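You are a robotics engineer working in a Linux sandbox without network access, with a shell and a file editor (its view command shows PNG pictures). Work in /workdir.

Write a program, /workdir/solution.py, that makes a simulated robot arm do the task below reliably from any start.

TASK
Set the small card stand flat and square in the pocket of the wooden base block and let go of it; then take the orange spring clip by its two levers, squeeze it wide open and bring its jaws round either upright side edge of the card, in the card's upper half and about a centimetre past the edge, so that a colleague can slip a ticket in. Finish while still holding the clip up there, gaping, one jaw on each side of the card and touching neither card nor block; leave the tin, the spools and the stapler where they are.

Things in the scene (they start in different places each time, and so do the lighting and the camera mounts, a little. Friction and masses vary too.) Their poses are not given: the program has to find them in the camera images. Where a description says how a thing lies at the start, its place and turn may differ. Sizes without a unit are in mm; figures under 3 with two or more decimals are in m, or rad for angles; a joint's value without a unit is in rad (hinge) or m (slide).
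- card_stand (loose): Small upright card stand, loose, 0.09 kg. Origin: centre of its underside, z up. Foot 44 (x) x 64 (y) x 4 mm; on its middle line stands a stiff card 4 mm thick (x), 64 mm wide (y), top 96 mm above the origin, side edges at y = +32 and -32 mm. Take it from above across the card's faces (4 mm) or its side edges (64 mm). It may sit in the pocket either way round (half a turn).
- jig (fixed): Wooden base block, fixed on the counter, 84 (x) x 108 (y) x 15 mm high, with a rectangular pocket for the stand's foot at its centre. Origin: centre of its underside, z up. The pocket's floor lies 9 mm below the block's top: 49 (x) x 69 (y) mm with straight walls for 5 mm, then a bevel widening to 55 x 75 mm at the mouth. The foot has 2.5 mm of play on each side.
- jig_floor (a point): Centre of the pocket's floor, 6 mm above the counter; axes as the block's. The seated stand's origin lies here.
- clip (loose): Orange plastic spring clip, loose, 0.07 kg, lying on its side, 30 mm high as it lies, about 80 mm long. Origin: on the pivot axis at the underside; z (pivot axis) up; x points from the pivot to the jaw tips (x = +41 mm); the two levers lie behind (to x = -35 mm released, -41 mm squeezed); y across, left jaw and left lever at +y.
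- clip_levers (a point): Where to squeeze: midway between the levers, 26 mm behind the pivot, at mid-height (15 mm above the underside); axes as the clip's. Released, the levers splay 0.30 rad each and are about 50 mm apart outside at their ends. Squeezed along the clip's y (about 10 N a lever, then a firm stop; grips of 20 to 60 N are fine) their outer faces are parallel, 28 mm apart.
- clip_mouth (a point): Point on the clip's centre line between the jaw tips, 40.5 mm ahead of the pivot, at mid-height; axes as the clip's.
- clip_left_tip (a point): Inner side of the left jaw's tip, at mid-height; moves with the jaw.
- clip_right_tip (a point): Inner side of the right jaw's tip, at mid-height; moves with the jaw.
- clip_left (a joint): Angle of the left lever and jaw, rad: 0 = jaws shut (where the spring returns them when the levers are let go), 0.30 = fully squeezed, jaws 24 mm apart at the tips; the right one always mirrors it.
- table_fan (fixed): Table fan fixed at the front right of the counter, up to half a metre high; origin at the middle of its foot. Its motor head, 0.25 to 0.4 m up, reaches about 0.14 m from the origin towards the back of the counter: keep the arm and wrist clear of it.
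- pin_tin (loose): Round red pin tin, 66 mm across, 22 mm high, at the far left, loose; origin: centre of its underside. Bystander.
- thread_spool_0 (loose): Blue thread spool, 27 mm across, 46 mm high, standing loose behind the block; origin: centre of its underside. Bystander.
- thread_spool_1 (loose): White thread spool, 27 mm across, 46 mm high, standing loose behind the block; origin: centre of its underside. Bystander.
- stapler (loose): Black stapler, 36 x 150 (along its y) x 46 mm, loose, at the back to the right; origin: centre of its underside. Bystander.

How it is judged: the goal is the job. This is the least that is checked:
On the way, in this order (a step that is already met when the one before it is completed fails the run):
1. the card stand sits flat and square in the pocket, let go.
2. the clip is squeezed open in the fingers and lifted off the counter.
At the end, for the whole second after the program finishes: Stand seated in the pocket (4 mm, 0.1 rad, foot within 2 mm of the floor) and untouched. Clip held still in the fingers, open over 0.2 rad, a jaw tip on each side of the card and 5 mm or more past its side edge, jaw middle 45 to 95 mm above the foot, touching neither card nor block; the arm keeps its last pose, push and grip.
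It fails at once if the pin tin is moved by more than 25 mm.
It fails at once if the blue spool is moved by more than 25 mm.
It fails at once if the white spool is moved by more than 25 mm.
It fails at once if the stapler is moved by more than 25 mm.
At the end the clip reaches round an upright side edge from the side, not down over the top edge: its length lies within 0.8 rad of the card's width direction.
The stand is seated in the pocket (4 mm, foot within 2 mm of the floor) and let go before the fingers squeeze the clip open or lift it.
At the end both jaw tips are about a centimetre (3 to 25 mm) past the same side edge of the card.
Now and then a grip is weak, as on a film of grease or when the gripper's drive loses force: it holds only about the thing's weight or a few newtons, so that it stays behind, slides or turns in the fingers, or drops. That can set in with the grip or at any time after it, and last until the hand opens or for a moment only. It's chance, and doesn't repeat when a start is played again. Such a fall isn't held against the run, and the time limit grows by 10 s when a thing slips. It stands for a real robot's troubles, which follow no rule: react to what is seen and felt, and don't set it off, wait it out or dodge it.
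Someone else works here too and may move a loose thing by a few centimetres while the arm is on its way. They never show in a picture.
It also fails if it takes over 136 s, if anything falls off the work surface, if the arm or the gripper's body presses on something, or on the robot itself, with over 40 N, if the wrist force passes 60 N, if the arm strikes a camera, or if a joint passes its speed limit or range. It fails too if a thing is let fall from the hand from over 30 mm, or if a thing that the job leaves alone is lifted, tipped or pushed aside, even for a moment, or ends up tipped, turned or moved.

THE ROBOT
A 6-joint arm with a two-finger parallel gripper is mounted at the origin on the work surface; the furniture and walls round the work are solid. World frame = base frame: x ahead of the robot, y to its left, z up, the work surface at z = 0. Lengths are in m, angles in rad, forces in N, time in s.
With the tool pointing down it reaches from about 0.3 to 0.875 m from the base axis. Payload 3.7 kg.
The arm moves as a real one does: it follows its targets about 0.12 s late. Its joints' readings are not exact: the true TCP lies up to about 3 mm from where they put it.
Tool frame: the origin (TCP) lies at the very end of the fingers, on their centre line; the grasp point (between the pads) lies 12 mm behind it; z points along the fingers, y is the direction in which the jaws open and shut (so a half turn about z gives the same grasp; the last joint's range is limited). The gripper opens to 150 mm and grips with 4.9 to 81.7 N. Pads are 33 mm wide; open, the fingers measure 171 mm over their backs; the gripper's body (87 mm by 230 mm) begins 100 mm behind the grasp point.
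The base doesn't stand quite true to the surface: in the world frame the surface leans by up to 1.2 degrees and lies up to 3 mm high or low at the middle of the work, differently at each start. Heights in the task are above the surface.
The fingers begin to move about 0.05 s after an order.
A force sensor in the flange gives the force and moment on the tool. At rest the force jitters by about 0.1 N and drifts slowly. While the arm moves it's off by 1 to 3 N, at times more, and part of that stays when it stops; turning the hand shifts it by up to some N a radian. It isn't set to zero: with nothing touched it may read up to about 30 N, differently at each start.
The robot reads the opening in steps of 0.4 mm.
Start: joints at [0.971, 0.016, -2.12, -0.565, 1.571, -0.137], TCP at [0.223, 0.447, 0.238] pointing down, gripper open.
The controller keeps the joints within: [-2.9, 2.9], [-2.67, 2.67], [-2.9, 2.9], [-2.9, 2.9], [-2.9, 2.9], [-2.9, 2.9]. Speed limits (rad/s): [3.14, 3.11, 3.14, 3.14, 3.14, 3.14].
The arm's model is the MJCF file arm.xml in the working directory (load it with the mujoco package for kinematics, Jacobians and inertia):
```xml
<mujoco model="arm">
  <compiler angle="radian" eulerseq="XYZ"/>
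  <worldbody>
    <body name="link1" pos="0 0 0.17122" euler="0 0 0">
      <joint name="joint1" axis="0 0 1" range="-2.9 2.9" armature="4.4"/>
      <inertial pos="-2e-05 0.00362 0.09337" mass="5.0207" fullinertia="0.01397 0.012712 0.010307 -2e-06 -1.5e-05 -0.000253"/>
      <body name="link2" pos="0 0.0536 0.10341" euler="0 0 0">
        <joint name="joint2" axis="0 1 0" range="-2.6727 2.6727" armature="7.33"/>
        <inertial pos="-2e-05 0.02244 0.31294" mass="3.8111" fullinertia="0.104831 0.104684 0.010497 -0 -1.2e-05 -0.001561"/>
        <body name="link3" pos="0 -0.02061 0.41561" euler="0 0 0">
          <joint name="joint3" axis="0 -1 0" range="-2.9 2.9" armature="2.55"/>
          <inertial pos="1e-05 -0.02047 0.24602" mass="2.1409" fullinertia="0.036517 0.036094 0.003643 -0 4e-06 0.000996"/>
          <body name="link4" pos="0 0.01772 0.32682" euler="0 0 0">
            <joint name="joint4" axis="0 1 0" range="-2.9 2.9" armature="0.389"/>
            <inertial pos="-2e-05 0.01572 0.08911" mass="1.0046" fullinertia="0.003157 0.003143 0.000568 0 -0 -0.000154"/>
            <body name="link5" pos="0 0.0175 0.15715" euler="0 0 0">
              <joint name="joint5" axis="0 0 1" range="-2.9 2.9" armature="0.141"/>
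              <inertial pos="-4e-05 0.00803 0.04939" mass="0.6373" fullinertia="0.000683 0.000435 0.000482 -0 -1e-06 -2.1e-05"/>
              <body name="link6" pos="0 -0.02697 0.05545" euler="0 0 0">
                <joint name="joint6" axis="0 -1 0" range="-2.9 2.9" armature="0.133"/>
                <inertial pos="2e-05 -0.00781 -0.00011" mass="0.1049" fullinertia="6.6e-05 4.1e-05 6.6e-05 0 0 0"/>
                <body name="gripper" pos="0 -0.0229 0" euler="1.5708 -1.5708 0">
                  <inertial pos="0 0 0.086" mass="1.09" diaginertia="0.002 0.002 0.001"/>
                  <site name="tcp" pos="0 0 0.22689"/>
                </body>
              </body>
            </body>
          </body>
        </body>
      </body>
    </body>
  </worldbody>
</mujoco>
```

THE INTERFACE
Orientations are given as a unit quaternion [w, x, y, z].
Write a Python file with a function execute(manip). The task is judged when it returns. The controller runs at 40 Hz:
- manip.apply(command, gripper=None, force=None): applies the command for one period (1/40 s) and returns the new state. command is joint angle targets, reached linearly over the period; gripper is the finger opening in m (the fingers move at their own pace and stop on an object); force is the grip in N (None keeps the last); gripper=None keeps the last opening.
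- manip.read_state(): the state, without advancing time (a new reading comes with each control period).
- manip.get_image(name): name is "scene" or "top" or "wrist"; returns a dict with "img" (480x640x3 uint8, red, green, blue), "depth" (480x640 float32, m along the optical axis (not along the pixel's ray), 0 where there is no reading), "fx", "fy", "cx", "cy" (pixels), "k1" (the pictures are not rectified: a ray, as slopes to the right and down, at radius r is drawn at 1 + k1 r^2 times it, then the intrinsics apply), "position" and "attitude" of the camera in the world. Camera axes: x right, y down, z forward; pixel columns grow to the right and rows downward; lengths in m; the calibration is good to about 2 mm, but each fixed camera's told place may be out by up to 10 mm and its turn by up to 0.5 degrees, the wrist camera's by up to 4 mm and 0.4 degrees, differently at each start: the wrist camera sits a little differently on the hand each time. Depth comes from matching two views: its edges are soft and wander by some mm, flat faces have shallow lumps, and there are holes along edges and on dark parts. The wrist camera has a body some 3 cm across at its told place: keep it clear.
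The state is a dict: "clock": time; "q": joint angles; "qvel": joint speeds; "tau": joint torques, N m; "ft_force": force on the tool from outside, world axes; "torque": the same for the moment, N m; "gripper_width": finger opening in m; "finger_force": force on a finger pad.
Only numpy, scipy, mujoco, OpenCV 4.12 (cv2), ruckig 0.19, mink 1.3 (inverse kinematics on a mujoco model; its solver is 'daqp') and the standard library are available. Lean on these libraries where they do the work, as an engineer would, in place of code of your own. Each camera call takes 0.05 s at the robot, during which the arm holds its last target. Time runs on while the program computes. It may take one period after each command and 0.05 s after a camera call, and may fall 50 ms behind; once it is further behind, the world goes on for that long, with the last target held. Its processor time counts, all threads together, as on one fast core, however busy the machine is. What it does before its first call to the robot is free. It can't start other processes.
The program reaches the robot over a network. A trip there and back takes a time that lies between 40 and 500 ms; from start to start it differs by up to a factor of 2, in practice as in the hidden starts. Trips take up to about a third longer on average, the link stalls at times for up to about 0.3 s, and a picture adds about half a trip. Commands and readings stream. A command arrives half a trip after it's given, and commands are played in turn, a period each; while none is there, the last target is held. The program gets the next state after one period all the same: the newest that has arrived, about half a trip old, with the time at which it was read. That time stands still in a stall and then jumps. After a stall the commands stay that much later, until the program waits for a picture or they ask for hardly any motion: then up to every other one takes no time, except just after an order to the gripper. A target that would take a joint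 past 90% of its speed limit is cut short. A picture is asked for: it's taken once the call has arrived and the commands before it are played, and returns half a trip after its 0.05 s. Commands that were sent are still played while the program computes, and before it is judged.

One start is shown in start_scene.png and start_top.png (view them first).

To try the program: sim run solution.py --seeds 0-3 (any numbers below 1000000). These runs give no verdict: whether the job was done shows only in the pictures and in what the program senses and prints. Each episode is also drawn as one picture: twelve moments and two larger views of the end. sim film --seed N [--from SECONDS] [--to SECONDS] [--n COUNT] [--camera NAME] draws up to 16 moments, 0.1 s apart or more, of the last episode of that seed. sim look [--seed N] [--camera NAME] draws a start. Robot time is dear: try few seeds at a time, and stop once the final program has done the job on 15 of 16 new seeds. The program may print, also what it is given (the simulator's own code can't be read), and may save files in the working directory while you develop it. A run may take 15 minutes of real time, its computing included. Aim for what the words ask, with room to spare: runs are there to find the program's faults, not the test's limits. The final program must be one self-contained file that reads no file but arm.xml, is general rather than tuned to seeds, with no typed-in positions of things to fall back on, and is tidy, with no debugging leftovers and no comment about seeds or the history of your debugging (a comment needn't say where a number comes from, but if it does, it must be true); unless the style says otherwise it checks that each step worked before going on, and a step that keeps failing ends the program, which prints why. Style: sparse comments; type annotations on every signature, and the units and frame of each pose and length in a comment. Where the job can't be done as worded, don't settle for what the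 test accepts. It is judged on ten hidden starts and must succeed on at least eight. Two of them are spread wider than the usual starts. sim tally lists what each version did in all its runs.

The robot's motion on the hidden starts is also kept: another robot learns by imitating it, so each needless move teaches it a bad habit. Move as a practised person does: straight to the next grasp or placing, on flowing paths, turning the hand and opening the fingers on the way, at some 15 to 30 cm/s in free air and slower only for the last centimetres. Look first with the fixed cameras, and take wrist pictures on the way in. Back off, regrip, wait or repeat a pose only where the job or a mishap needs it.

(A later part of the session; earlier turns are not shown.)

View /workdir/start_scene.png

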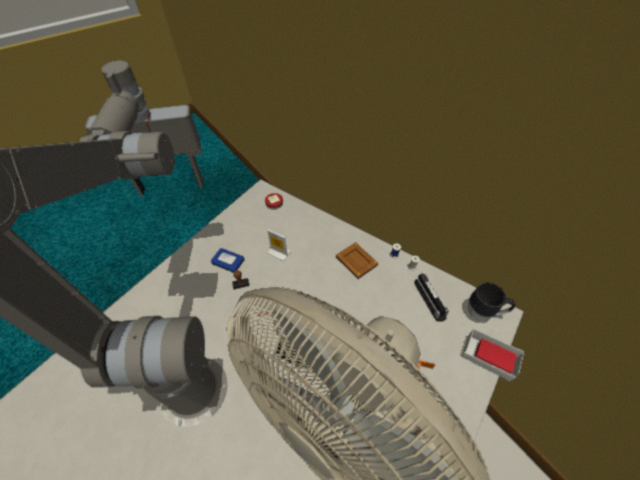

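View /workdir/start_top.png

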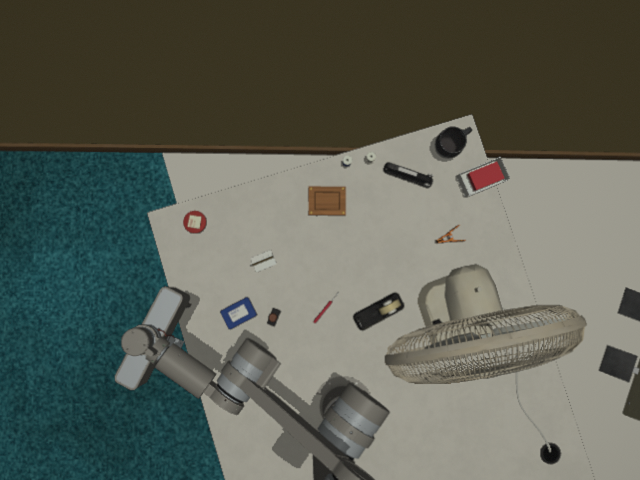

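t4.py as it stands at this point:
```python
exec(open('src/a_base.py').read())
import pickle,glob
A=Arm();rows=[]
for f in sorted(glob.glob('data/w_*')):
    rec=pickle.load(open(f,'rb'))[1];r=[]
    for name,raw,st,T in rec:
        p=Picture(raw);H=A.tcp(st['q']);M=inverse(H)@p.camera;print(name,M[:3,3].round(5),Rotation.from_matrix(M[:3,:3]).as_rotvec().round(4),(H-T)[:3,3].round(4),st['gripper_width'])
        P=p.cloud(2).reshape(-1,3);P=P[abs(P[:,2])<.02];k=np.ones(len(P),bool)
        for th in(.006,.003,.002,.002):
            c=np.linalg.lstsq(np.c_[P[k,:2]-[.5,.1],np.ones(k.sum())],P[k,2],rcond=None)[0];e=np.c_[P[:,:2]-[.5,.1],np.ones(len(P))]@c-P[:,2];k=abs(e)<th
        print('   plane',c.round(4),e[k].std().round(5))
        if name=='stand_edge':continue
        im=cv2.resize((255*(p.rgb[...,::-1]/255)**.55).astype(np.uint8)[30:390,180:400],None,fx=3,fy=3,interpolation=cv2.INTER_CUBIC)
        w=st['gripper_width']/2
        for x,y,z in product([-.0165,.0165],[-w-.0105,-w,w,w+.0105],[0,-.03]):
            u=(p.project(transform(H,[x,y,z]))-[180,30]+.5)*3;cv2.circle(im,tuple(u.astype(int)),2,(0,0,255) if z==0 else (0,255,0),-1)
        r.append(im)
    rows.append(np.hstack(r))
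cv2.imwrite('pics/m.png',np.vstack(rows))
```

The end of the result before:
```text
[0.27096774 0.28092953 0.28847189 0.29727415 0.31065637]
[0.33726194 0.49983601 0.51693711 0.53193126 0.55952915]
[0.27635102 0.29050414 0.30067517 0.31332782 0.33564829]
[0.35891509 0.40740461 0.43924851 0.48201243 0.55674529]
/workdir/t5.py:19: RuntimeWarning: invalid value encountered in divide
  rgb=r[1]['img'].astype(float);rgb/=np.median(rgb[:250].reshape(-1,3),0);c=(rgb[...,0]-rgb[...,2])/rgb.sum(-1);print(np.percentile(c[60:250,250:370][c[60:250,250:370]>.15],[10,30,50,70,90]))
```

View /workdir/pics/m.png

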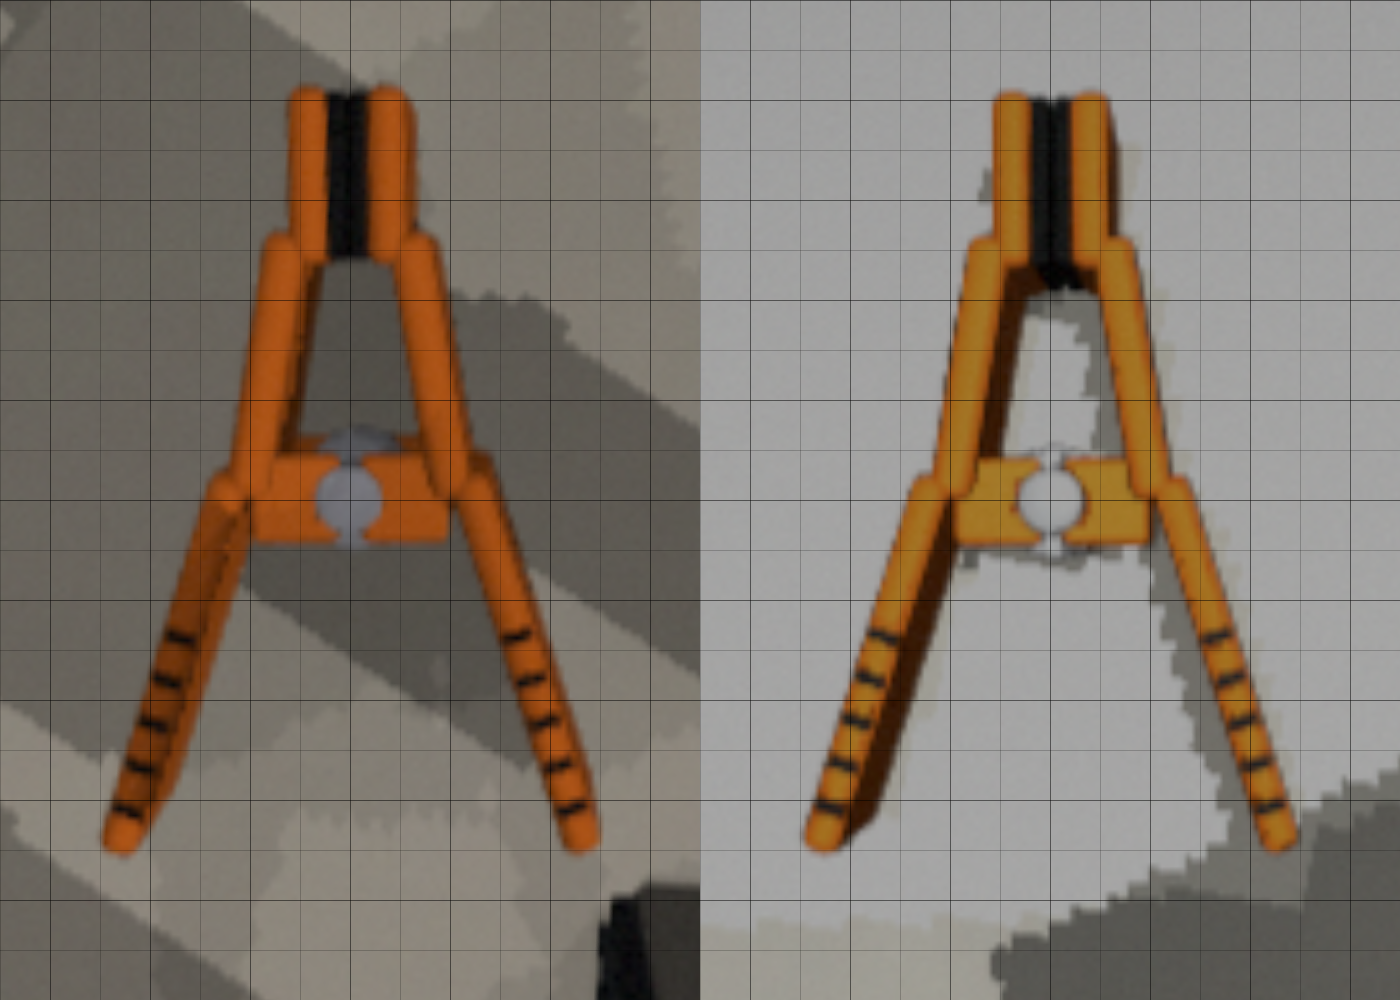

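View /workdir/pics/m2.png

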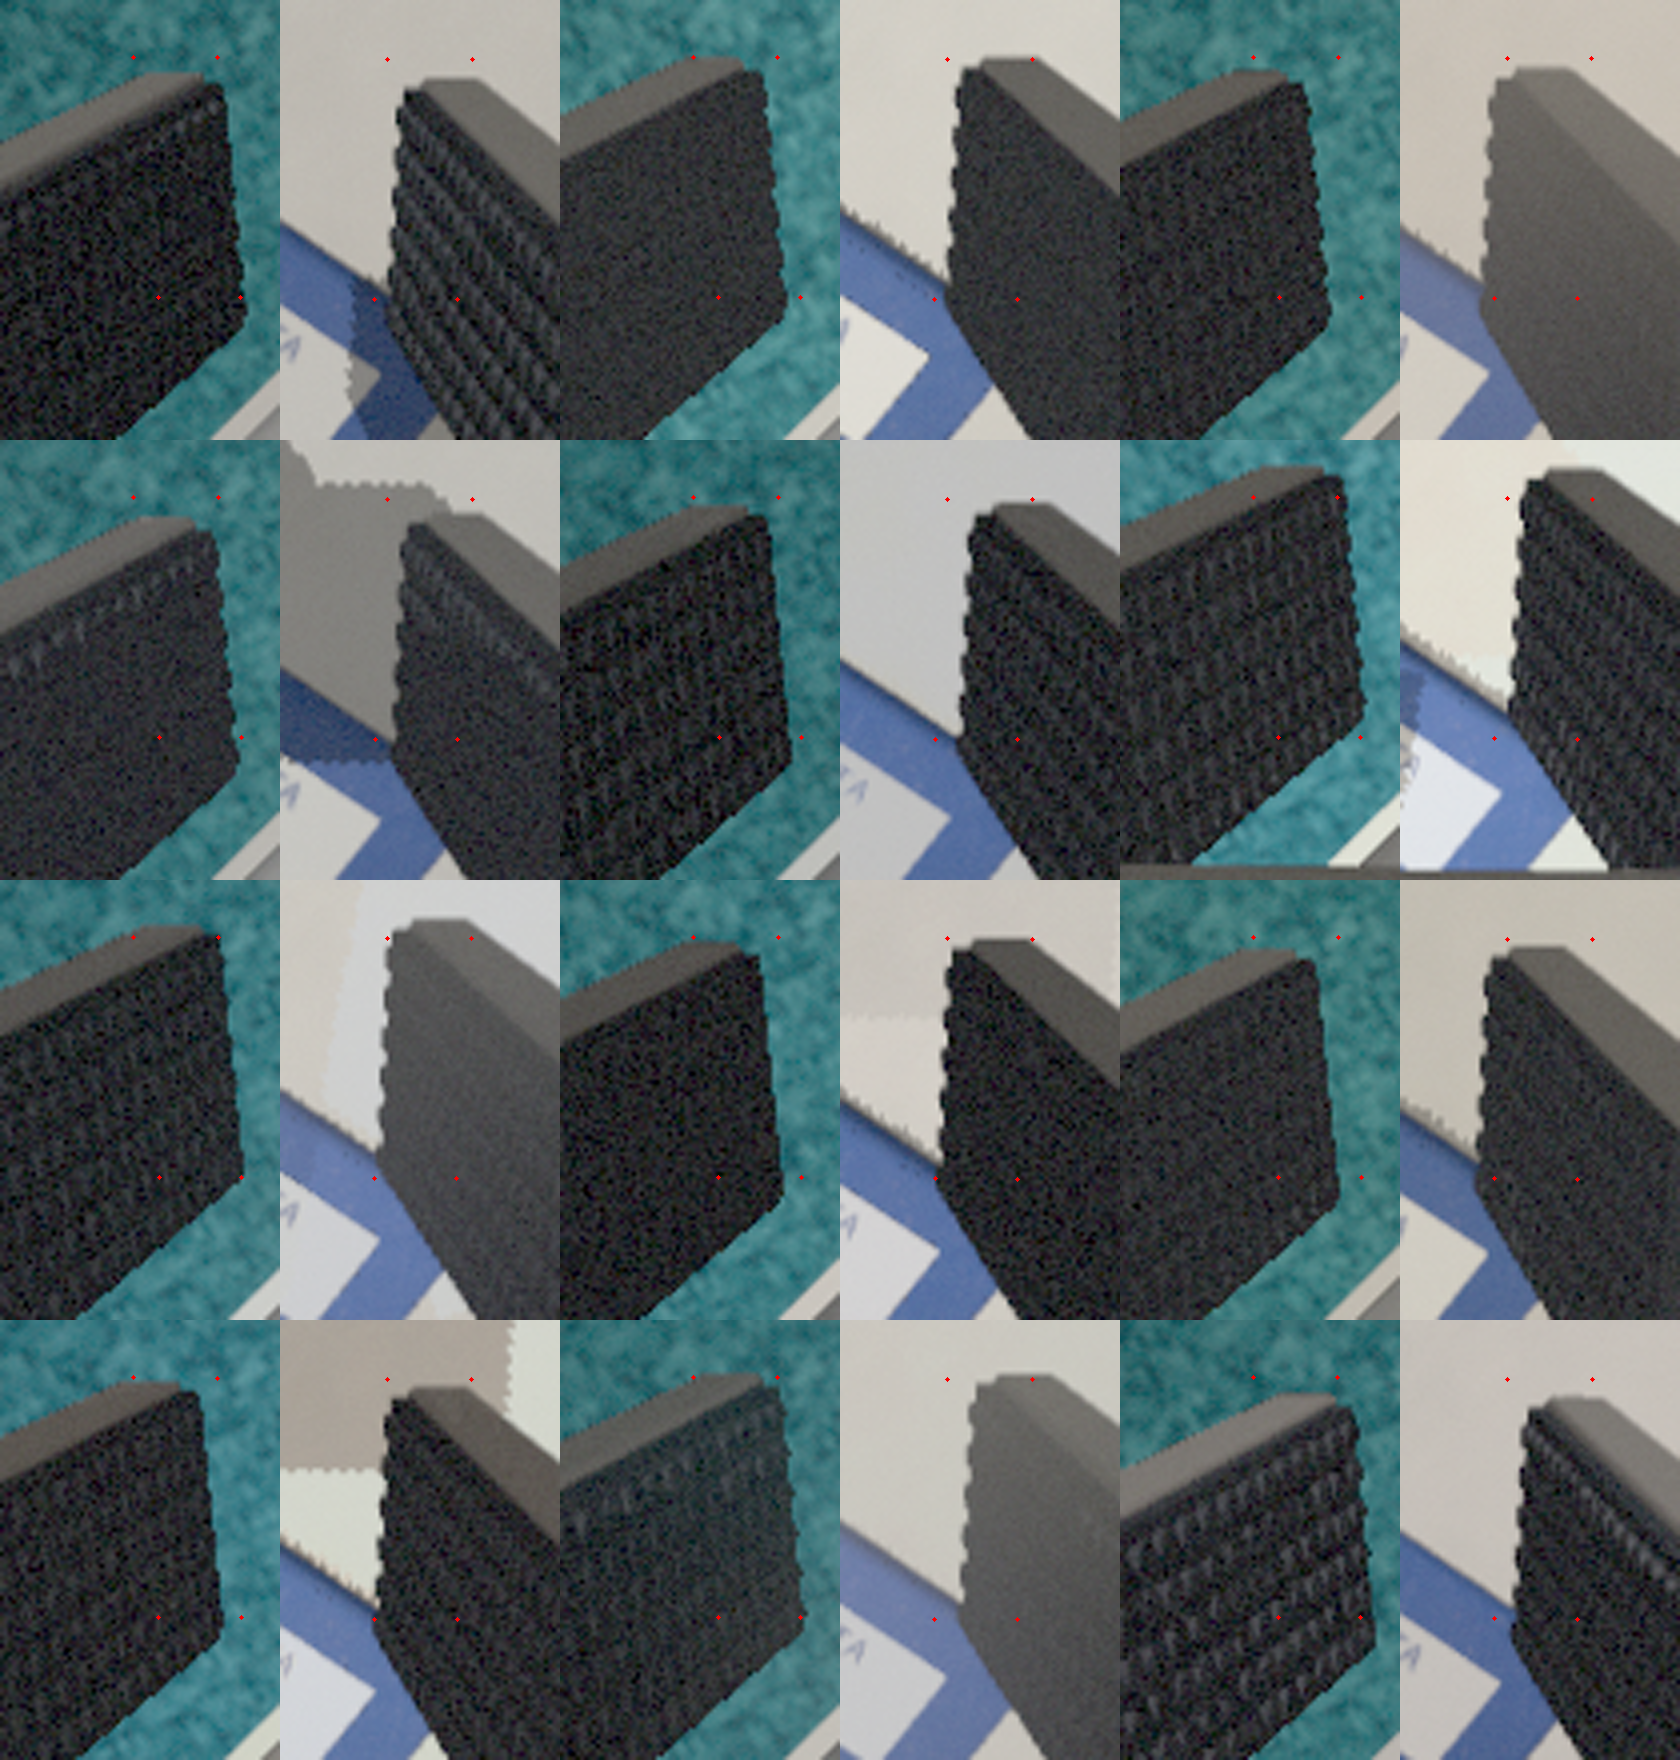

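```bash
cd /workdir; cat > src/b_see.py <<'E'

# ---------------------------------------------------------------- shapes (m, each in its own frame)

FOOT = np.array([0.022, 0.032, 0.004])  # half length, half width, height
CARD = np.array([0.002, 0.032, 0.096])  # half thickness, half width, height
BLOCK = np.array([0.042, 0.054, 0.015])  # half length, half width, height
POCKET_FLOOR = 0.006
CLIP_HEIGHT = 0.030
CLIP_BARS = np.array([[[0.0408, 0.0040], [0.0260, 0.0040]],  # centre lines of the left half, jaws shut
                      [[0.0255, 0.0066], [0.0030, 0.0095]],
                      [[0.0000, 0.0128], [-0.0350, 0.0232]]])
CLIP_BAR = 0.0019  # half thickness
CLIP_OPEN = 0.30  # rad, each half
CLIP_TIP = np.array([0.0387, 0.0, 0.015])  # between the open jaws' tips
LEVERS_X, LEVERS_SQUEEZED = -0.026, 0.028
PAD_DEPTH = 0.012  # grasp point behind the TCP


@dataclass
class Edges:
    """Points (m) along a shape's edges, with each one's direction along and out of the shape."""
    points: Array
    along: Array
    outward: Array


def trace(lines: Sequence[tuple[Array, Array, Array]], spacing: float = 0.003) -> Edges:
    """Edges from lines given as (start, end, outward direction), in m."""
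    rows = []
    for start, end, outward in lines:
        start, end = np.asarray(start, float), np.asarray(end, float)
        count = max(2, round(np.linalg.norm(end - start) / spacing))
        rows += [[start + (i + 0.5) / count * (end - start), unit(end - start), outward] for i in range(count)]
    return Edges(*np.array(rows).transpose(1, 0, 2))


def silhouette(walls: Sequence[tuple[Array, Array, Array]], height: float, eye: Array) -> list[tuple[Array, Array, Array]]:
    """Outline of upright walls (start, end, outward; at z = 0) as seen from `eye` (m, same frame)."""
    lines = []
    for start, end, outward in walls:
        lift = 0.0 if (eye - start) @ outward > 0 else height
        lines.append((start + lift * UP, end + lift * UP, outward))
    return lines


def box_walls(size: Array) -> list[tuple[Array, Array, Array]]:
    corners = np.array([[1, -1, 0], [1, 1, 0], [-1, 1, 0], [-1, -1, 0]]) * size
    return [(a, b, unit(a + b)) for a, b in zip(corners, np.roll(corners, -1, 0))]


def clip_walls(angle: float) -> list[tuple[Array, Array, Array]]:
    walls = []
    for side in (1, -1):
        turn = pose(yaw=side * angle)
        for index, bar in enumerate(CLIP_BARS):
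            front, back = transform(turn, np.c_[bar * [1, side], [0, 0]])
            along = unit(front - back)
            across = np.cross(UP, along) * CLIP_BAR
            walls += [(front + n, back + n, unit(n)) for n in (across, -across)]
            if index != 1:
                end, outward = (front, along) if index == 0 else (back, -along)
                walls += [(end - 0.7 * across, end + 0.7 * across, outward)] * 3  # ends weigh more
    return walls


def stand_lines(eye: Array) -> list[tuple[Array, Array, Array]]:
    """The stand's edges that face `eye` (m, stand frame)."""
    lines = [(a + size[2] * UP, b + size[2] * UP, n) for size in (FOOT, CARD) for a, b, n in box_walls(size)]
    for x, y in product((-1, 1), repeat=2):
        corner = CARD * [x, y, 0]
        if x * eye[0] > CARD[0] or y * eye[1] > CARD[1]:
            lines.append((corner + FOOT[2] * UP, corner + CARD[2] * UP, np.array([x, y, 0.0])))
    return lines


def stand_faces() -> tuple[Array, Array]:
    """Points (m, stand frame) spread over the stand's broad faces, and their normals."""
    across = np.linspace(-0.029, 0.029, 11)
    foot = lattice([-0.019, -0.0155, -0.012, 0.012, 0.0155, 0.019], across, [0, FOOT[2]])
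    card = lattice([-CARD[0], CARD[0]], across, np.linspace(0.02, 0.09, 8))
    top = lattice([0], np.linspace(-0.030, 0.030, 21), [CARD[2]])
    normals = [np.sign(foot[:, 2:] - 0.002) * UP, np.sign(card) * [1, 0, 0], np.ones((len(top), 1)) * UP]
    return np.vstack([foot, card, top]), np.vstack(normals)


def behind_card(points: Array, eye: Array) -> Array:
    """Which points the card hides from `eye` (both m, stand frame)."""
    share = (np.sign(eye[0]) * 0.5 * CARD[0] - points[:, 0]) / (eye[0] - points[:, 0] + 1e-9)
    hit = points + share[:, None] * (eye - points)
    return (share > 0.004) & (share < 1) & (np.abs(hit[:, 1]) < CARD[1] + 0.001) & (hit[:, 2] < CARD[2] - 0.001)


def hand_boxes(opening: float) -> list[tuple[Array, Array]]:
    """Lower and upper corners (m, tool frame) of the two fingers, the gripper's body and the wrist camera."""
    inner, outer = opening / 2, opening / 2 + 0.011
    boxes = [([-0.0165, inner, -0.112], [0.0165, outer, 0]), ([-0.0165, -outer, -0.112], [0.0165, -inner, 0]),
             ([-0.0435, -0.115, -0.227], [0.0435, 0.115, -0.110]), ([0.048, 0.005, -0.225], [0.084, 0.041, -0.189])]
    return [(np.array(low), np.array(high)) for low, high in boxes]


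def finger_corners(opening: float) -> Array:
    """Outer corners of the fingertips (m, tool frame)."""
    return lattice([-0.0165, 0.0165], [-opening / 2 - 0.011, opening / 2 + 0.011], [0])


# ---------------------------------------------------------------- model fitting

Score = Callable[[Array, Array, float], Array]


def fit(start: Array, pivot: Array, spread: Sequence[float], score: Score) -> tuple[Array, float]:
    """Best pose near `start` by cross-entropy search, and its score.

    `spread` is the doubt (3 x m, 3 x rad) along and about the axes of the pose `pivot`.
    `score(poses, current, slack)` rates a batch of poses; slack falls from 1 to 0 as the search narrows.
    """
    random = np.random.default_rng(0)
    spread, local = np.asarray(spread, float), inverse(pivot) @ start

    def poses(steps: Array) -> Array:
        moves = np.tile(np.eye(4), (len(steps), 1, 1))
        moves[:, :3, 3] = steps[:, :3] * spread[:3]
        moves[:, :3, :3] = Rotation.from_rotvec(steps[:, 3:] * spread[3:]).as_matrix()
        return pivot @ moves @ local

    mean, covariance, best = np.zeros(6), np.eye(6), start
    for slack in np.linspace(1, 0, 10) ** 1.5:
        steps = random.multivariate_normal(mean, covariance, 400)
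        rating = score(poses(steps), best, slack) - 0.001 * (steps**2 @ (spread > 0))
        elite = steps[np.argsort(rating)[-30:]]
        mean, covariance = elite.mean(0), 1.2 * np.cov(elite.T) + 0.1 * covariance
        best = poses(mean[None])[0]
    return best, float(score(best[None], best, 0.0)[0])


def placed(poses: Array, points: Array) -> Array:
    """Points (m, a shape's frame) in the world, for each of a batch of poses."""
    return points @ poses[:, :3, :3].transpose(0, 2, 1) + poses[:, None, :3, 3]


def best_match(image: Array, cell: float, template: Callable[[Array, Array], Array], turns: Array,
               weight: Array | float = 1.0) -> tuple[tuple[int, int], float, float]:
    """Cell, turn and score of the best match in a map whose rows run along x and columns along y."""
    reach = np.arange(-round(0.075 / cell), round(0.075 / cell) + 1) * cell
    x, y = np.meshgrid(reach, reach, indexing="ij")
    scores = np.array([cv2.filter2D(image.astype(np.float32), -1,
                                    template(x * np.cos(t) + y * np.sin(t), y * np.cos(t) - x * np.sin(t)),
                                    borderType=cv2.BORDER_REPLICATE) for t in turns]) * weight
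    turn, row, column = np.unravel_index(scores.argmax(), scores.shape)
    return (row, column), float(turns[turn]), float(scores.max())


def contrast(inside: Array, outside: Array) -> Array:
    return inside / inside.sum() - outside / outside.sum()


def block_template(x: Array, y: Array) -> Array:
    beyond = np.maximum(np.abs(x) - BLOCK[0], np.abs(y) - BLOCK[1])
    return contrast((beyond < 0) & (beyond > -0.012), (beyond > 0) & (beyond < 0.008))


def clip_template(x: Array, y: Array) -> Array:
    aside = np.abs(np.abs(y) - np.interp(x, [-0.035, 0.026, 0.041], [0.023, 0.005, 0.003]))
    return contrast((aside < 0.003) & (x > -0.035) & (x < 0.041),
                    (aside > 0.006) & (aside < 0.016) & (x > -0.045) & (x < 0.052))


def card_template(x: Array, y: Array) -> Array:
    aside = np.hypot(x, np.maximum(np.abs(y) - 0.028, 0))
    return contrast(aside < 0.005, (aside > 0.014) & (aside < 0.022))


FULL_TURN = np.arange(36) * np.pi / 18
HALF_TURN = FULL_TURN[:18] - np.pi / 2


def orangeness(rgb: Array) -> Array:
    """About 0 for grey or red, 0.1 for the wood, more for the clip; `rgb` is relative to the counter's colour."""
    red, green, blue = np.moveaxis(rgb, -1, 0)
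    return np.minimum(red - green, 2 * (green - blue)) / (red + green + blue + 0.1)


# ---------------------------------------------------------------- the fixed camera

class Survey:
    """Rough poses (good to some 25 mm) and points of everything on the counter, from the top camera."""

    CELL = 0.003

    def __init__(self, picture: Picture) -> None:
        cloud, eye = picture.cloud(), picture.camera[:3, 3]
        level = np.median(cloud[np.abs(cloud[..., 2]) < 0.04, 2])
        self.cloud = eye + (cloud - eye) * eye[2] / (eye[2] - level)
        x, y = np.meshgrid(np.arange(0.2, 0.88, self.CELL), np.arange(-0.5, 0.62, self.CELL), indexing="ij")
        self.grid = np.stack([x, y, np.full_like(x, 0.02)], -1)
        pixels = picture.project(self.grid)
        self.height = sample(self.cloud[..., 2].astype(np.float32), pixels, np.nan)
        rgb = sample(picture.rgb, pixels).astype(np.float32)
        self.rgb = rgb / np.median(rgb[np.abs(self.height) < 0.02], 0)
        self.warm = np.clip(8 * orangeness(self.rgb), 0, 1) * (np.abs(np.nan_to_num(self.height)) < 0.07)
        self.in_reach = np.abs(np.hypot(x, y) - 0.59) < 0.29

    def _find(self, image: Array, template: Callable[[Array, Array], Array], turns: Array, least: float,
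              weight: Array | float = 1.0) -> Array | None:
        cell, turn, score = best_match(image, self.CELL, template, turns, weight * self.in_reach)
        return pose([*self.grid[cell][:2], 0], turn) if score > least else None

    def block(self) -> Array | None:
        return self._find(self.warm, block_template, HALF_TURN, 0.4)

    def clip(self, block: Array) -> Array | None:
        local = np.abs(transform(inverse(block), self.grid))
        return self._find(self.warm * (local[..., :2] > BLOCK[:2] + 0.004).any(-1), clip_template, FULL_TURN, 0.3)

    def stand(self) -> Array | None:
        """The card shows as a short ridge, or as a line of holes in the depth, among pale things."""
        tall = np.where(self.height > -0.04, np.clip(self.height / 0.05, 0, 1), 1)
        pale = cv2.blur((self.rgb.min(-1) > 0.5).astype(np.float32), (11, 11))
        red = cv2.blur((self.rgb[..., 0] > 2 * self.rgb[..., 1]).astype(np.float32), (21, 21))
        return self._find(tall, card_template, HALF_TURN, 0.3, np.clip(2 * pale, 0, 1) * np.clip(1 - 4 * red, 0, 1))

    def clutter(self) -> Array:
        """Points (m, world) on top of the low things."""
        height = cv2.GaussianBlur(np.nan_to_num(self.height), (0, 0), 1.5)
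        raised = (height - cv2.blur(np.clip(height, -0.015, 0.015), (31, 31)) > 0.016) & (np.abs(height) < 0.12)
        points = np.dstack([self.grid[..., :2], height + 0.01])
        return points[::2, ::2][raised[::2, ::2]]


# ---------------------------------------------------------------- the wrist camera

class Closeup(Picture):
    """A wrist picture, with the hand masked out and the counter's plane fitted."""

    def __init__(self, raw: dict[str, Any], told_mount: Array, true_mount: Array, opening: float) -> None:
        super().__init__(raw)  # both mounts are the camera's pose in the tool frame
        self.tool, self.opening = self.camera @ inverse(told_mount), opening
        self.camera = self.tool @ true_mount
        hand = np.zeros(self.depth.shape, np.uint8)
        (left, right, body, _) = hand_boxes(opening)
        for low, high in (left, right):
            corners = self.project(transform(self.tool, lattice(*zip(low, high))))
            cv2.fillConvexPoly(hand, cv2.convexHull(corners.astype(np.int32)), 1)
        hand[int(self.project(transform(self.tool, [0.020, 0, body[1][2]]))[1]):] = 1
        self.free = (cv2.dilate(hand, np.ones((7, 7), np.uint8)) == 0).astype(np.float32)
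        self.points = self.cloud(2)
        self.points[cv2.erode(self.free, np.ones((7, 7), np.uint8))[::2, ::2] == 0] = np.nan
        self.plane = self._fit_counter()
        self.height = self.points[..., 2] - level(self.plane, self.points)
        counter = np.median(self.rgb[::2, ::2][np.abs(self.height) < 0.002], 0)
        self.colour = (self.rgb / counter).astype(np.float32)
        self.chroma = (self.colour[..., 0] - self.colour[..., 2]) / (self.colour.sum(-1) + 0.15)
        self.shade = np.log(self.colour[..., 1] + 0.05)

    def _fit_counter(self) -> Array:
        points = self.points[::2, ::2][np.abs(self.points[::2, ::2, 2]) < 0.025]
        if len(points) < 500:
            raise Failure("the wrist camera does not see the counter")
        design = np.c_[points[:, :2], np.ones(len(points))]
        plane = np.array([0, 0, np.percentile(points[:, 2], 40)])
        for band in (0.005, 0.003, 0.002, 0.0015):
            near = np.abs(design @ plane - points[:, 2]) < band
            plane = np.linalg.lstsq(design[near], points[near, 2], rcond=None)[0]
        return plane

    def eye_in(self, frame: Array) -> Array:
        return transform(inverse(frame), self.camera[:3, 3])

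    def sees(self, points: Array) -> Array:
        return sample(self.free, self.project(points)[None])[0] > 0.5

    def edge_steps(self, image: Array, edges: Edges, poses: Array, current: Array, slack: float) -> Array:
        """By how much `image` is higher inside the edges than outside, per pose and edge point."""
        at, ahead, out = (self.project(transform(current, edges.points + 0.0005 * step))
                          for step in (0, edges.along, edges.outward))
        normal = unit(ahead - at + 1e-9)[:, ::-1] * [1, -1]
        normal *= np.where(((out - at) * normal).sum(-1, keepdims=True) < 0, -1, 1) * (1.2 + 2.5 * slack)
        image = cv2.GaussianBlur(image, (0, 0), 0.8 + 1.5 * slack)
        pixels = self.project(placed(poses, edges.points))
        return sample(image, pixels - normal) - sample(image, pixels + normal)

    def outline_score(self, walls: Sequence[tuple[Array, Array, Array]], height: float,
                      hidden: Callable[[Array], Array] | None = None) -> Score:
        """Rates how well upright walls outline something more orange than its background."""
        def score(poses: Array, current: Array, slack: float) -> Array:
            edges = trace(silhouette(walls, height, self.eye_in(current)))
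            points = transform(current, edges.points)
            seen = self.sees(points) & ~(hidden(points) if hidden else np.zeros(len(points), bool))
            steps = self.edge_steps(self.chroma, edges, poses, current, slack)
            return np.tanh(steps / 0.15) @ seen / max(seen.sum(), 0.3 * len(seen))
        return score

    def stand_score(self, poses: Array, current: Array, slack: float) -> Array:
        """Rates agreement with the depth and, as the search narrows, with edges in the colour picture."""
        eye = self.eye_in(current)
        points, normals = stand_faces()
        facing = (unit(eye - points) * normals).sum(-1)
        weight = np.sqrt(np.maximum(facing, 0)) * ~behind_card(points, eye) * self.sees(transform(current, points))
        world = placed(poses, points[weight > 0])
        pixels = self.project(world)
        depth = cv2.remap(self.depth, pixels.astype(np.float32), None, cv2.INTER_NEAREST)
        gap = (depth - (world - self.camera[:3, 3]) @ self.camera[:3, 2]) * np.minimum(facing[weight > 0], 0.8)
        gap[:, points[weight > 0, 2] == CARD[2]] *= 0.3  # the thin top is blurred into its background
        agreement = np.where(depth > 0, 1 / (1 + (gap / (0.0015 + 0.005 * slack)) ** 2), 0.4)
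        edges = trace(stand_lines(eye))
        seen = self.sees(transform(current, edges.points)) & ~behind_card(edges.points, eye)
        sharp = np.tanh(np.abs(self.edge_steps(self.shade, edges, poses, current, slack)) / 0.15)
        return (0.6 * agreement @ weight[weight > 0] / max(weight.sum(), 15)
                + 0.4 * (1 - slack) * sharp @ seen / max(seen.sum(), 30))

    def mount_error(self) -> Array:
        """Where the fingertips appear to be, as a pose in the tool frame."""
        lines = []
        for side in (1, -1):
            pad, back = side * (self.opening / 2 + 0.0003), side * (self.opening / 2 + 0.0095)
            lines += [([0.012, pad, 0], [-0.013, pad, 0], [0, -side, 0]),
                      ([0.0143, pad + side * 0.004, 0], [0.0143, back, 0], [1, 0, 0]),
                      ([0.0143, pad + side * 0.004, 0], [0.0143, back, 0], [1, 0, 0])]
        edges = trace(lines, 0.001)

        def score(poses: Array, current: Array, slack: float) -> Array:
            return np.tanh(-self.edge_steps(self.shade, edges, poses, current, 2 * slack) / 0.8).mean(-1)

        seen, quality = fit(self.tool, self.tool, [0.003, 0.003, 0.003, 0, 0, 0.005], score)
        if quality < 0.15:
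            raise Failure("the wrist camera cannot make out the fingertips")
        return inverse(self.tool) @ seen

    def _match(self, guess: Array, height: float, image: Array, template: Callable[[Array, Array], Array],
               turns: Array) -> Array:
        """Best match within 0.13 m of `guess`, in the picture as laid flat at `height` (m) above the counter."""
        reach = np.arange(-0.13, 0.13, 0.002)
        x, y = np.meshgrid(guess[0, 3] + reach, guess[1, 3] + reach, indexing="ij")
        grid = np.stack([x, y, x], -1)
        grid[..., 2] = level(self.plane, grid) + height
        flat = sample(np.where(self.free > 0, image, 0.3).astype(np.float32), self.project(grid), 0.3)
        cell, turn, _ = best_match(flat, 0.002, template, turns)
        return lying(self.plane, grid[cell], turn)

    def find_block(self, guess: Array) -> Array | None:
        start = self._match(guess, BLOCK[2], np.clip(10 * orangeness(self.colour), 0, 1), block_template,
                            heading(guess) + np.linspace(-0.2, 0.2, 7))

        def hidden(points: Array) -> Array:
            return sample(self.height.astype(np.float32), self.project(points)[None] / 2)[0] > 0.03

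        block, quality = fit(start, start, [0.003, 0.003, 0, 0, 0, 0.04],
                             self.outline_score(box_walls(BLOCK), BLOCK[2], hidden))
        return block if quality > 0.4 else None

    def find_clip(self, guess: Array) -> Array | None:
        """The released clip, lying on the counter."""
        image = np.clip(5 * orangeness(self.colour), 0, 1)
        start = self._match(guess, 0.6 * CLIP_HEIGHT, image, clip_template, FULL_TURN)
        clip, quality = fit(start, start, [0.004, 0.003, 0, 0, 0, 0.09], self.outline_score(clip_walls(0), CLIP_HEIGHT))
        return clip if quality > 0.4 else None

    def find_stand(self, guess: Array) -> Array | None:
        """The stand, upright or nearly so."""
        count, labels = cv2.connectedComponents(
            cv2.dilate(((self.height > 0.075) & (self.height < 0.125)).astype(np.uint8), np.ones((3, 3), np.uint8)))
        found = []
        for label in range(1, count):
            top = self.points[(labels == label) & (self.height > 0.075)]
            if len(top) < 40:
                continue
            centre = top.mean(0)
            _, sizes, axes = np.linalg.svd(top[:, :2] - centre[:2], full_matrices=False)
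            length, thickness = sizes / np.sqrt(len(top))
            if 0.009 < length < 0.026 and thickness < 0.006 and np.linalg.norm(centre[:2] - guess[:2, 3]) < 0.2:
                turn = heading(guess) + wrap(np.arctan2(axes[1, 1], axes[1, 0]) - heading(guess), np.pi)
                start = lying(self.plane, centre, turn)
                rise = np.percentile(top[:, 2], 90) - start[2, 3] - CARD[2]
                if rise < 0.002:
                    found.append(fit(start, start, [0.002, 0.005, 0, 0, 0, 0.04], self.stand_score))
                if rise >= 0.002 or found[-1][1] < STAND_FIT:
                    start = shifted(start, (max(rise, 0) + 0.002) * UP)
                    found.append(fit(start, start @ pose(0.085 * UP), [0.002, 0.005, 0.004, 0.07, 0.07, 0.04],
                                     self.stand_score))
        stand, quality = max(found, key=lambda result: result[1], default=(None, 0))
        return stand if quality > STAND_FIT else None


STAND_FIT = 0.45


def level(plane: Array, points: Array) -> Array:
    """World z (m) of the counter under `points`; `plane` holds its slopes along x and y and its z at the origin."""
    return points[..., :2] @ plane[:2] + plane[2]


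def lying(plane: Array, point: Array, turn: float) -> Array:
    """Pose of a thing that lies on the counter under `point` (m, world)."""
    return pose([*point[:2], level(plane, point)], 0, -plane[0], plane[1]) @ pose(yaw=turn)

E
cat > t6.py <<'E'
exec(open('src/a_base.py').read()+open('src/b_see.py').read())
import pickle,glob,time
A=Arm();E=[]
_fit=fit
def fit(*a):
    r=_fit(*a);LOG.append(round(r[1],2));return r
_bm=best_match
def best_match(*a):
    r=_bm(*a);LOG.append(('m',round(r[2],2)));return r
f3=lambda T:None if T is None else np.round([*T[:3,3],heading(T)],4).tolist()
for f in sorted(glob.glob('data/p_*')):
    d=pickle.load(open(f,'rb'));LOG=[];M=inverse(A.tcp(d['s']['q']))@Picture(d['wrist']).camera
    c=Closeup(d['wrist'],M,M,d['s']['gripper_width']);e=c.mount_error();E.append([*e[:3,3]*1e3,heading(e)*1e3])
    s=Survey(Picture(d['top']));b=s.block();print(np.round(E[-1],1),f3(b),f3(s.clip(b)),f3(s.stand()),LOG)
print(np.mean(E,0),np.std(E,0))
def draw(im,c,T,lines,col):
    for p in c.project(transform(T,trace(lines,.002).points)): cv2.circle(im,tuple(((p-[170,30]+.5)*2).astype(int)),1,col,-1)
rows=[]
for f in sorted(glob.glob('data/w_*')):
    _,rec,B,C,S=pickle.load(open(f,'rb'));r=[];M2=M
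    for name,raw,st,T in rec:
        LOG=[]
        c=Closeup(raw,M,M,st['gripper_width'])
        if name!='block':
            e=c.mount_error();print('mount',f3(e))
            if name=='stand_edge' or M2 is M:M2=inverse(e)@M
        t=time.time();c=Closeup(raw,M,M2,st['gripper_width'])
        im=(255*(c.rgb[...,::-1]/255)**.55).astype(np.uint8);im[c.free==0,0]=150;im=cv2.resize(im[30:390,170:420],None,fx=2,fy=2)
        if name[0]=='s': o=c.find_stand(pose([*S[:2],0],S[2]));L=stand_lines(c.eye_in(o))
        if name[0]=='b': o=c.find_block(pose([*B[:2],0],B[2]));L=silhouette(box_walls(BLOCK),.015,c.eye_in(o))
        if name[0]=='c': o=c.find_clip(pose([*C[:2],0],C[2]));L=silhouette(clip_walls(0),.03,c.eye_in(o))
        print(name,f3(o),LOG,round(time.time()-t,2));draw(im,c,o,L,(0,255,0));r.append(im)
    rows.append(np.hstack(r))
cv2.imwrite('pics/m.png',np.vstack(rows))
E
python t6.py
```

View /workdir/pics/m.png

```text
[ -2.6   1.1  -0.9 -14. ] [0.515, 0.064, 0.0, -0.3491] [0.545, -0.137, 0.0, -0.3491] [0.497, 0.331, 0.0, -0.5236] [0.82, ('m', 0.73), ('m', 0.75), ('m', 0.64)]
[  0.2   0.3  -3.5 -15.1] [0.572, 0.082, 0.0, 0.0] [0.557, -0.122, 0.0, -1.5708] [0.449, 0.307, 0.0, -1.3963] [0.79, ('m', 0.77), ('m', 0.81), ('m', 0.77)]
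[ -1.8  -2.5  -2.5 -22.1] [0.407, 0.13, 0.0, 0.5236] [0.53, -0.212, 0.0, 2.0944] [0.566, 0.316, 0.0, -0.5236] [0.73, ('m', 0.76), ('m', 0.77), ('m', 0.86)]
[ -1.9   1.1  -3.  -15.5] [0.5, 0.034, 0.0, -0.5236] [0.647, -0.023, 0.0, -1.2217] [0.515, 0.301, 0.0, 0.1745] [0.71, ('m', 0.77), ('m', 0.79), ('m', 0.67)]
[ -0.3   1.3  -4.6 -14.6] [0.527, 0.058, 0.0, 0.0] [0.512, 0.274, 0.0, 0.3491] [0.581, -0.164, 0.0, -0.1745] [0.82, ('m', 0.62), ('m', 0.43), ('m', 0.88)]
[ 3.8  1.4 -0.2 -3.2] [0.59, 0.082, 0.0, -0.1745] [0.533, 0.319, 0.0, -2.618] [0.485, -0.251, 0.0, 1.3963] [0.8, ('m', 0.79), ('m', 0.72), ('m', 0.89)]
[ 1.9  0.2  1.1 -6.5] [0.494, 0.103, 0.0, -0.3491] [0.611, -0.203, 0.0, 1.3963] [0.575, 0.235, 0.0, -0.3491] [0.77, ('m', 0.74), ('m', 0.79), ('m', 0.94)]
[ 0.7 -0.6 -2.3 -4.8] [0.44, 0.112, 0.0, -0.3491] [0.467, -0.038, 0.0, 0.0] [0.587, 0.235, 0.0, -0.5236] [0.82, ('m', 0.71), ('m', 0.7), ('m', 0.67)]
[ -2.   -2.5   0.  -17.9] [0.47, 0.052, 0.0, -0.3491] [0.473, -0.206, 0.0, 0.6981] [0.437, 0.28, 0.0, 1.0472] [0.81, ('m', 0.7), ('m', 0.84), ('m', 0.76)]
[-0.7 -0.7 -2.2 -9.1] [0.503, 0.157, 0.0, 0.3491] [0.368, 0.421, 0.0, 1.3963] [0.527, -0.281, 0.0, -1.2217] [0.8, ('m', 0.79), ('m', 0.63), ('m', 0.83)]
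[  0.3   2.   -2.8 -18.2] [0.494, 0.034, 0.0, 0.3491] [0.374, 0.427, 0.0, -2.618] [0.638, -0.209, 0.0, 0.5236] [0.68, ('m', 0.74), ('m', 0.69), ('m', 0.85)]
[ -3.3   1.9   0.  -18.3] [0.524, 0.004, 0.0, -0.5236] [0.455, 0.208, 0.0, -1.9199] [0.59, -0.149, 0.0, 0.5236] [0.8, ('m', 0.74), ('m', 0.68), ('m', 0.81)]
[ -0.47057187   0.26210218  -1.74184656 -13.27939335] [1.93063685 1.48402238 1.64340159 5.74269132]
mount [-0.0012, -0.0005, 0.0024, -0.0001]
stand [0.4954, 0.2322, -0.0016, 2.6844] [0.79, 0.72] 0.75
mount [-0.0009, -0.0002, 0.001, -0.001]
stand_edge [0.4948, 0.2349, -0.0028, 2.6917] [0.89, 0.8] 0.64
block [0.4527, -0.021, -0.0037, -0.4966] [('m', 0.72), 0.87] 0.38
mount [-0.001, -0.0004, 0.0017, -0.0011]
clip [0.6499, -0.0708, -0.0051, -2.4935] [0.84, ('m', 0.7), 0.92] 0.46
mount [0.0013, -0.0009, -0.0016, 0.0013]
stand [0.6475, -0.0869, 0.0032, 0.484] [0.83, 0.8] 0.75
mount [0.0017, -0.0005, -0.0032, 0.0031]
stand_edge [0.6454, -0.0867, 0.0016, 0.4874] [0.89, 0.8] 0.68
block [0.5063, 0.1811, 0.0003, -0.1829] [('m', 0.57), 0.86] 0.37
mount [0.0017, -0.0007, -0.0028, 0.0029]
clip [0.4773, 0.3366, 0.0002, -1.387] [0.85, ('m', 0.72), 0.89] 0.56
```

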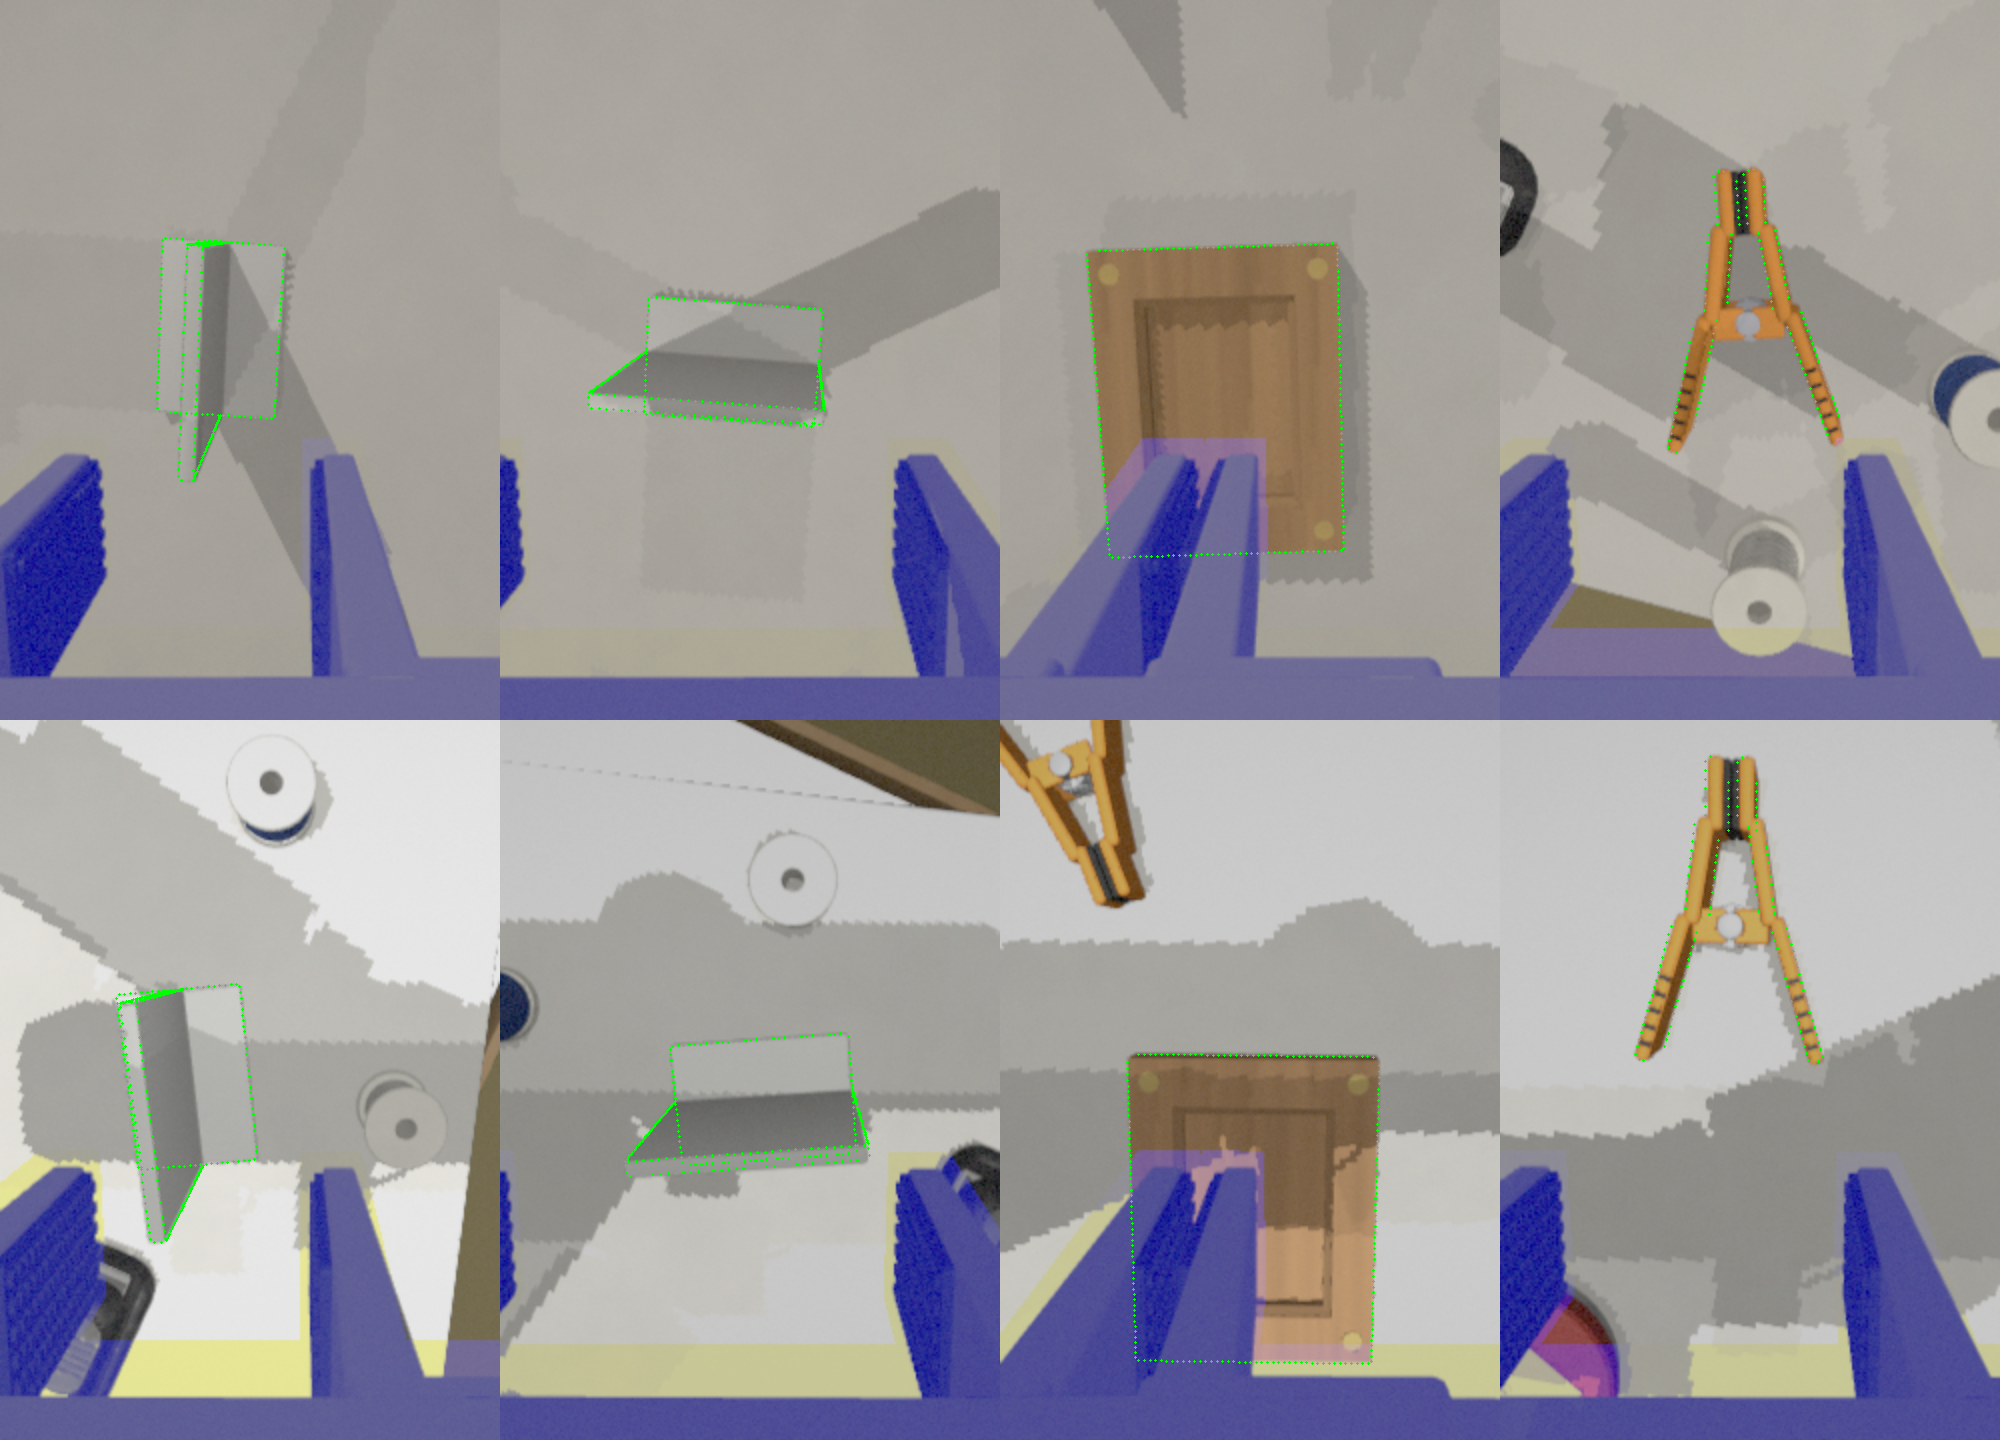

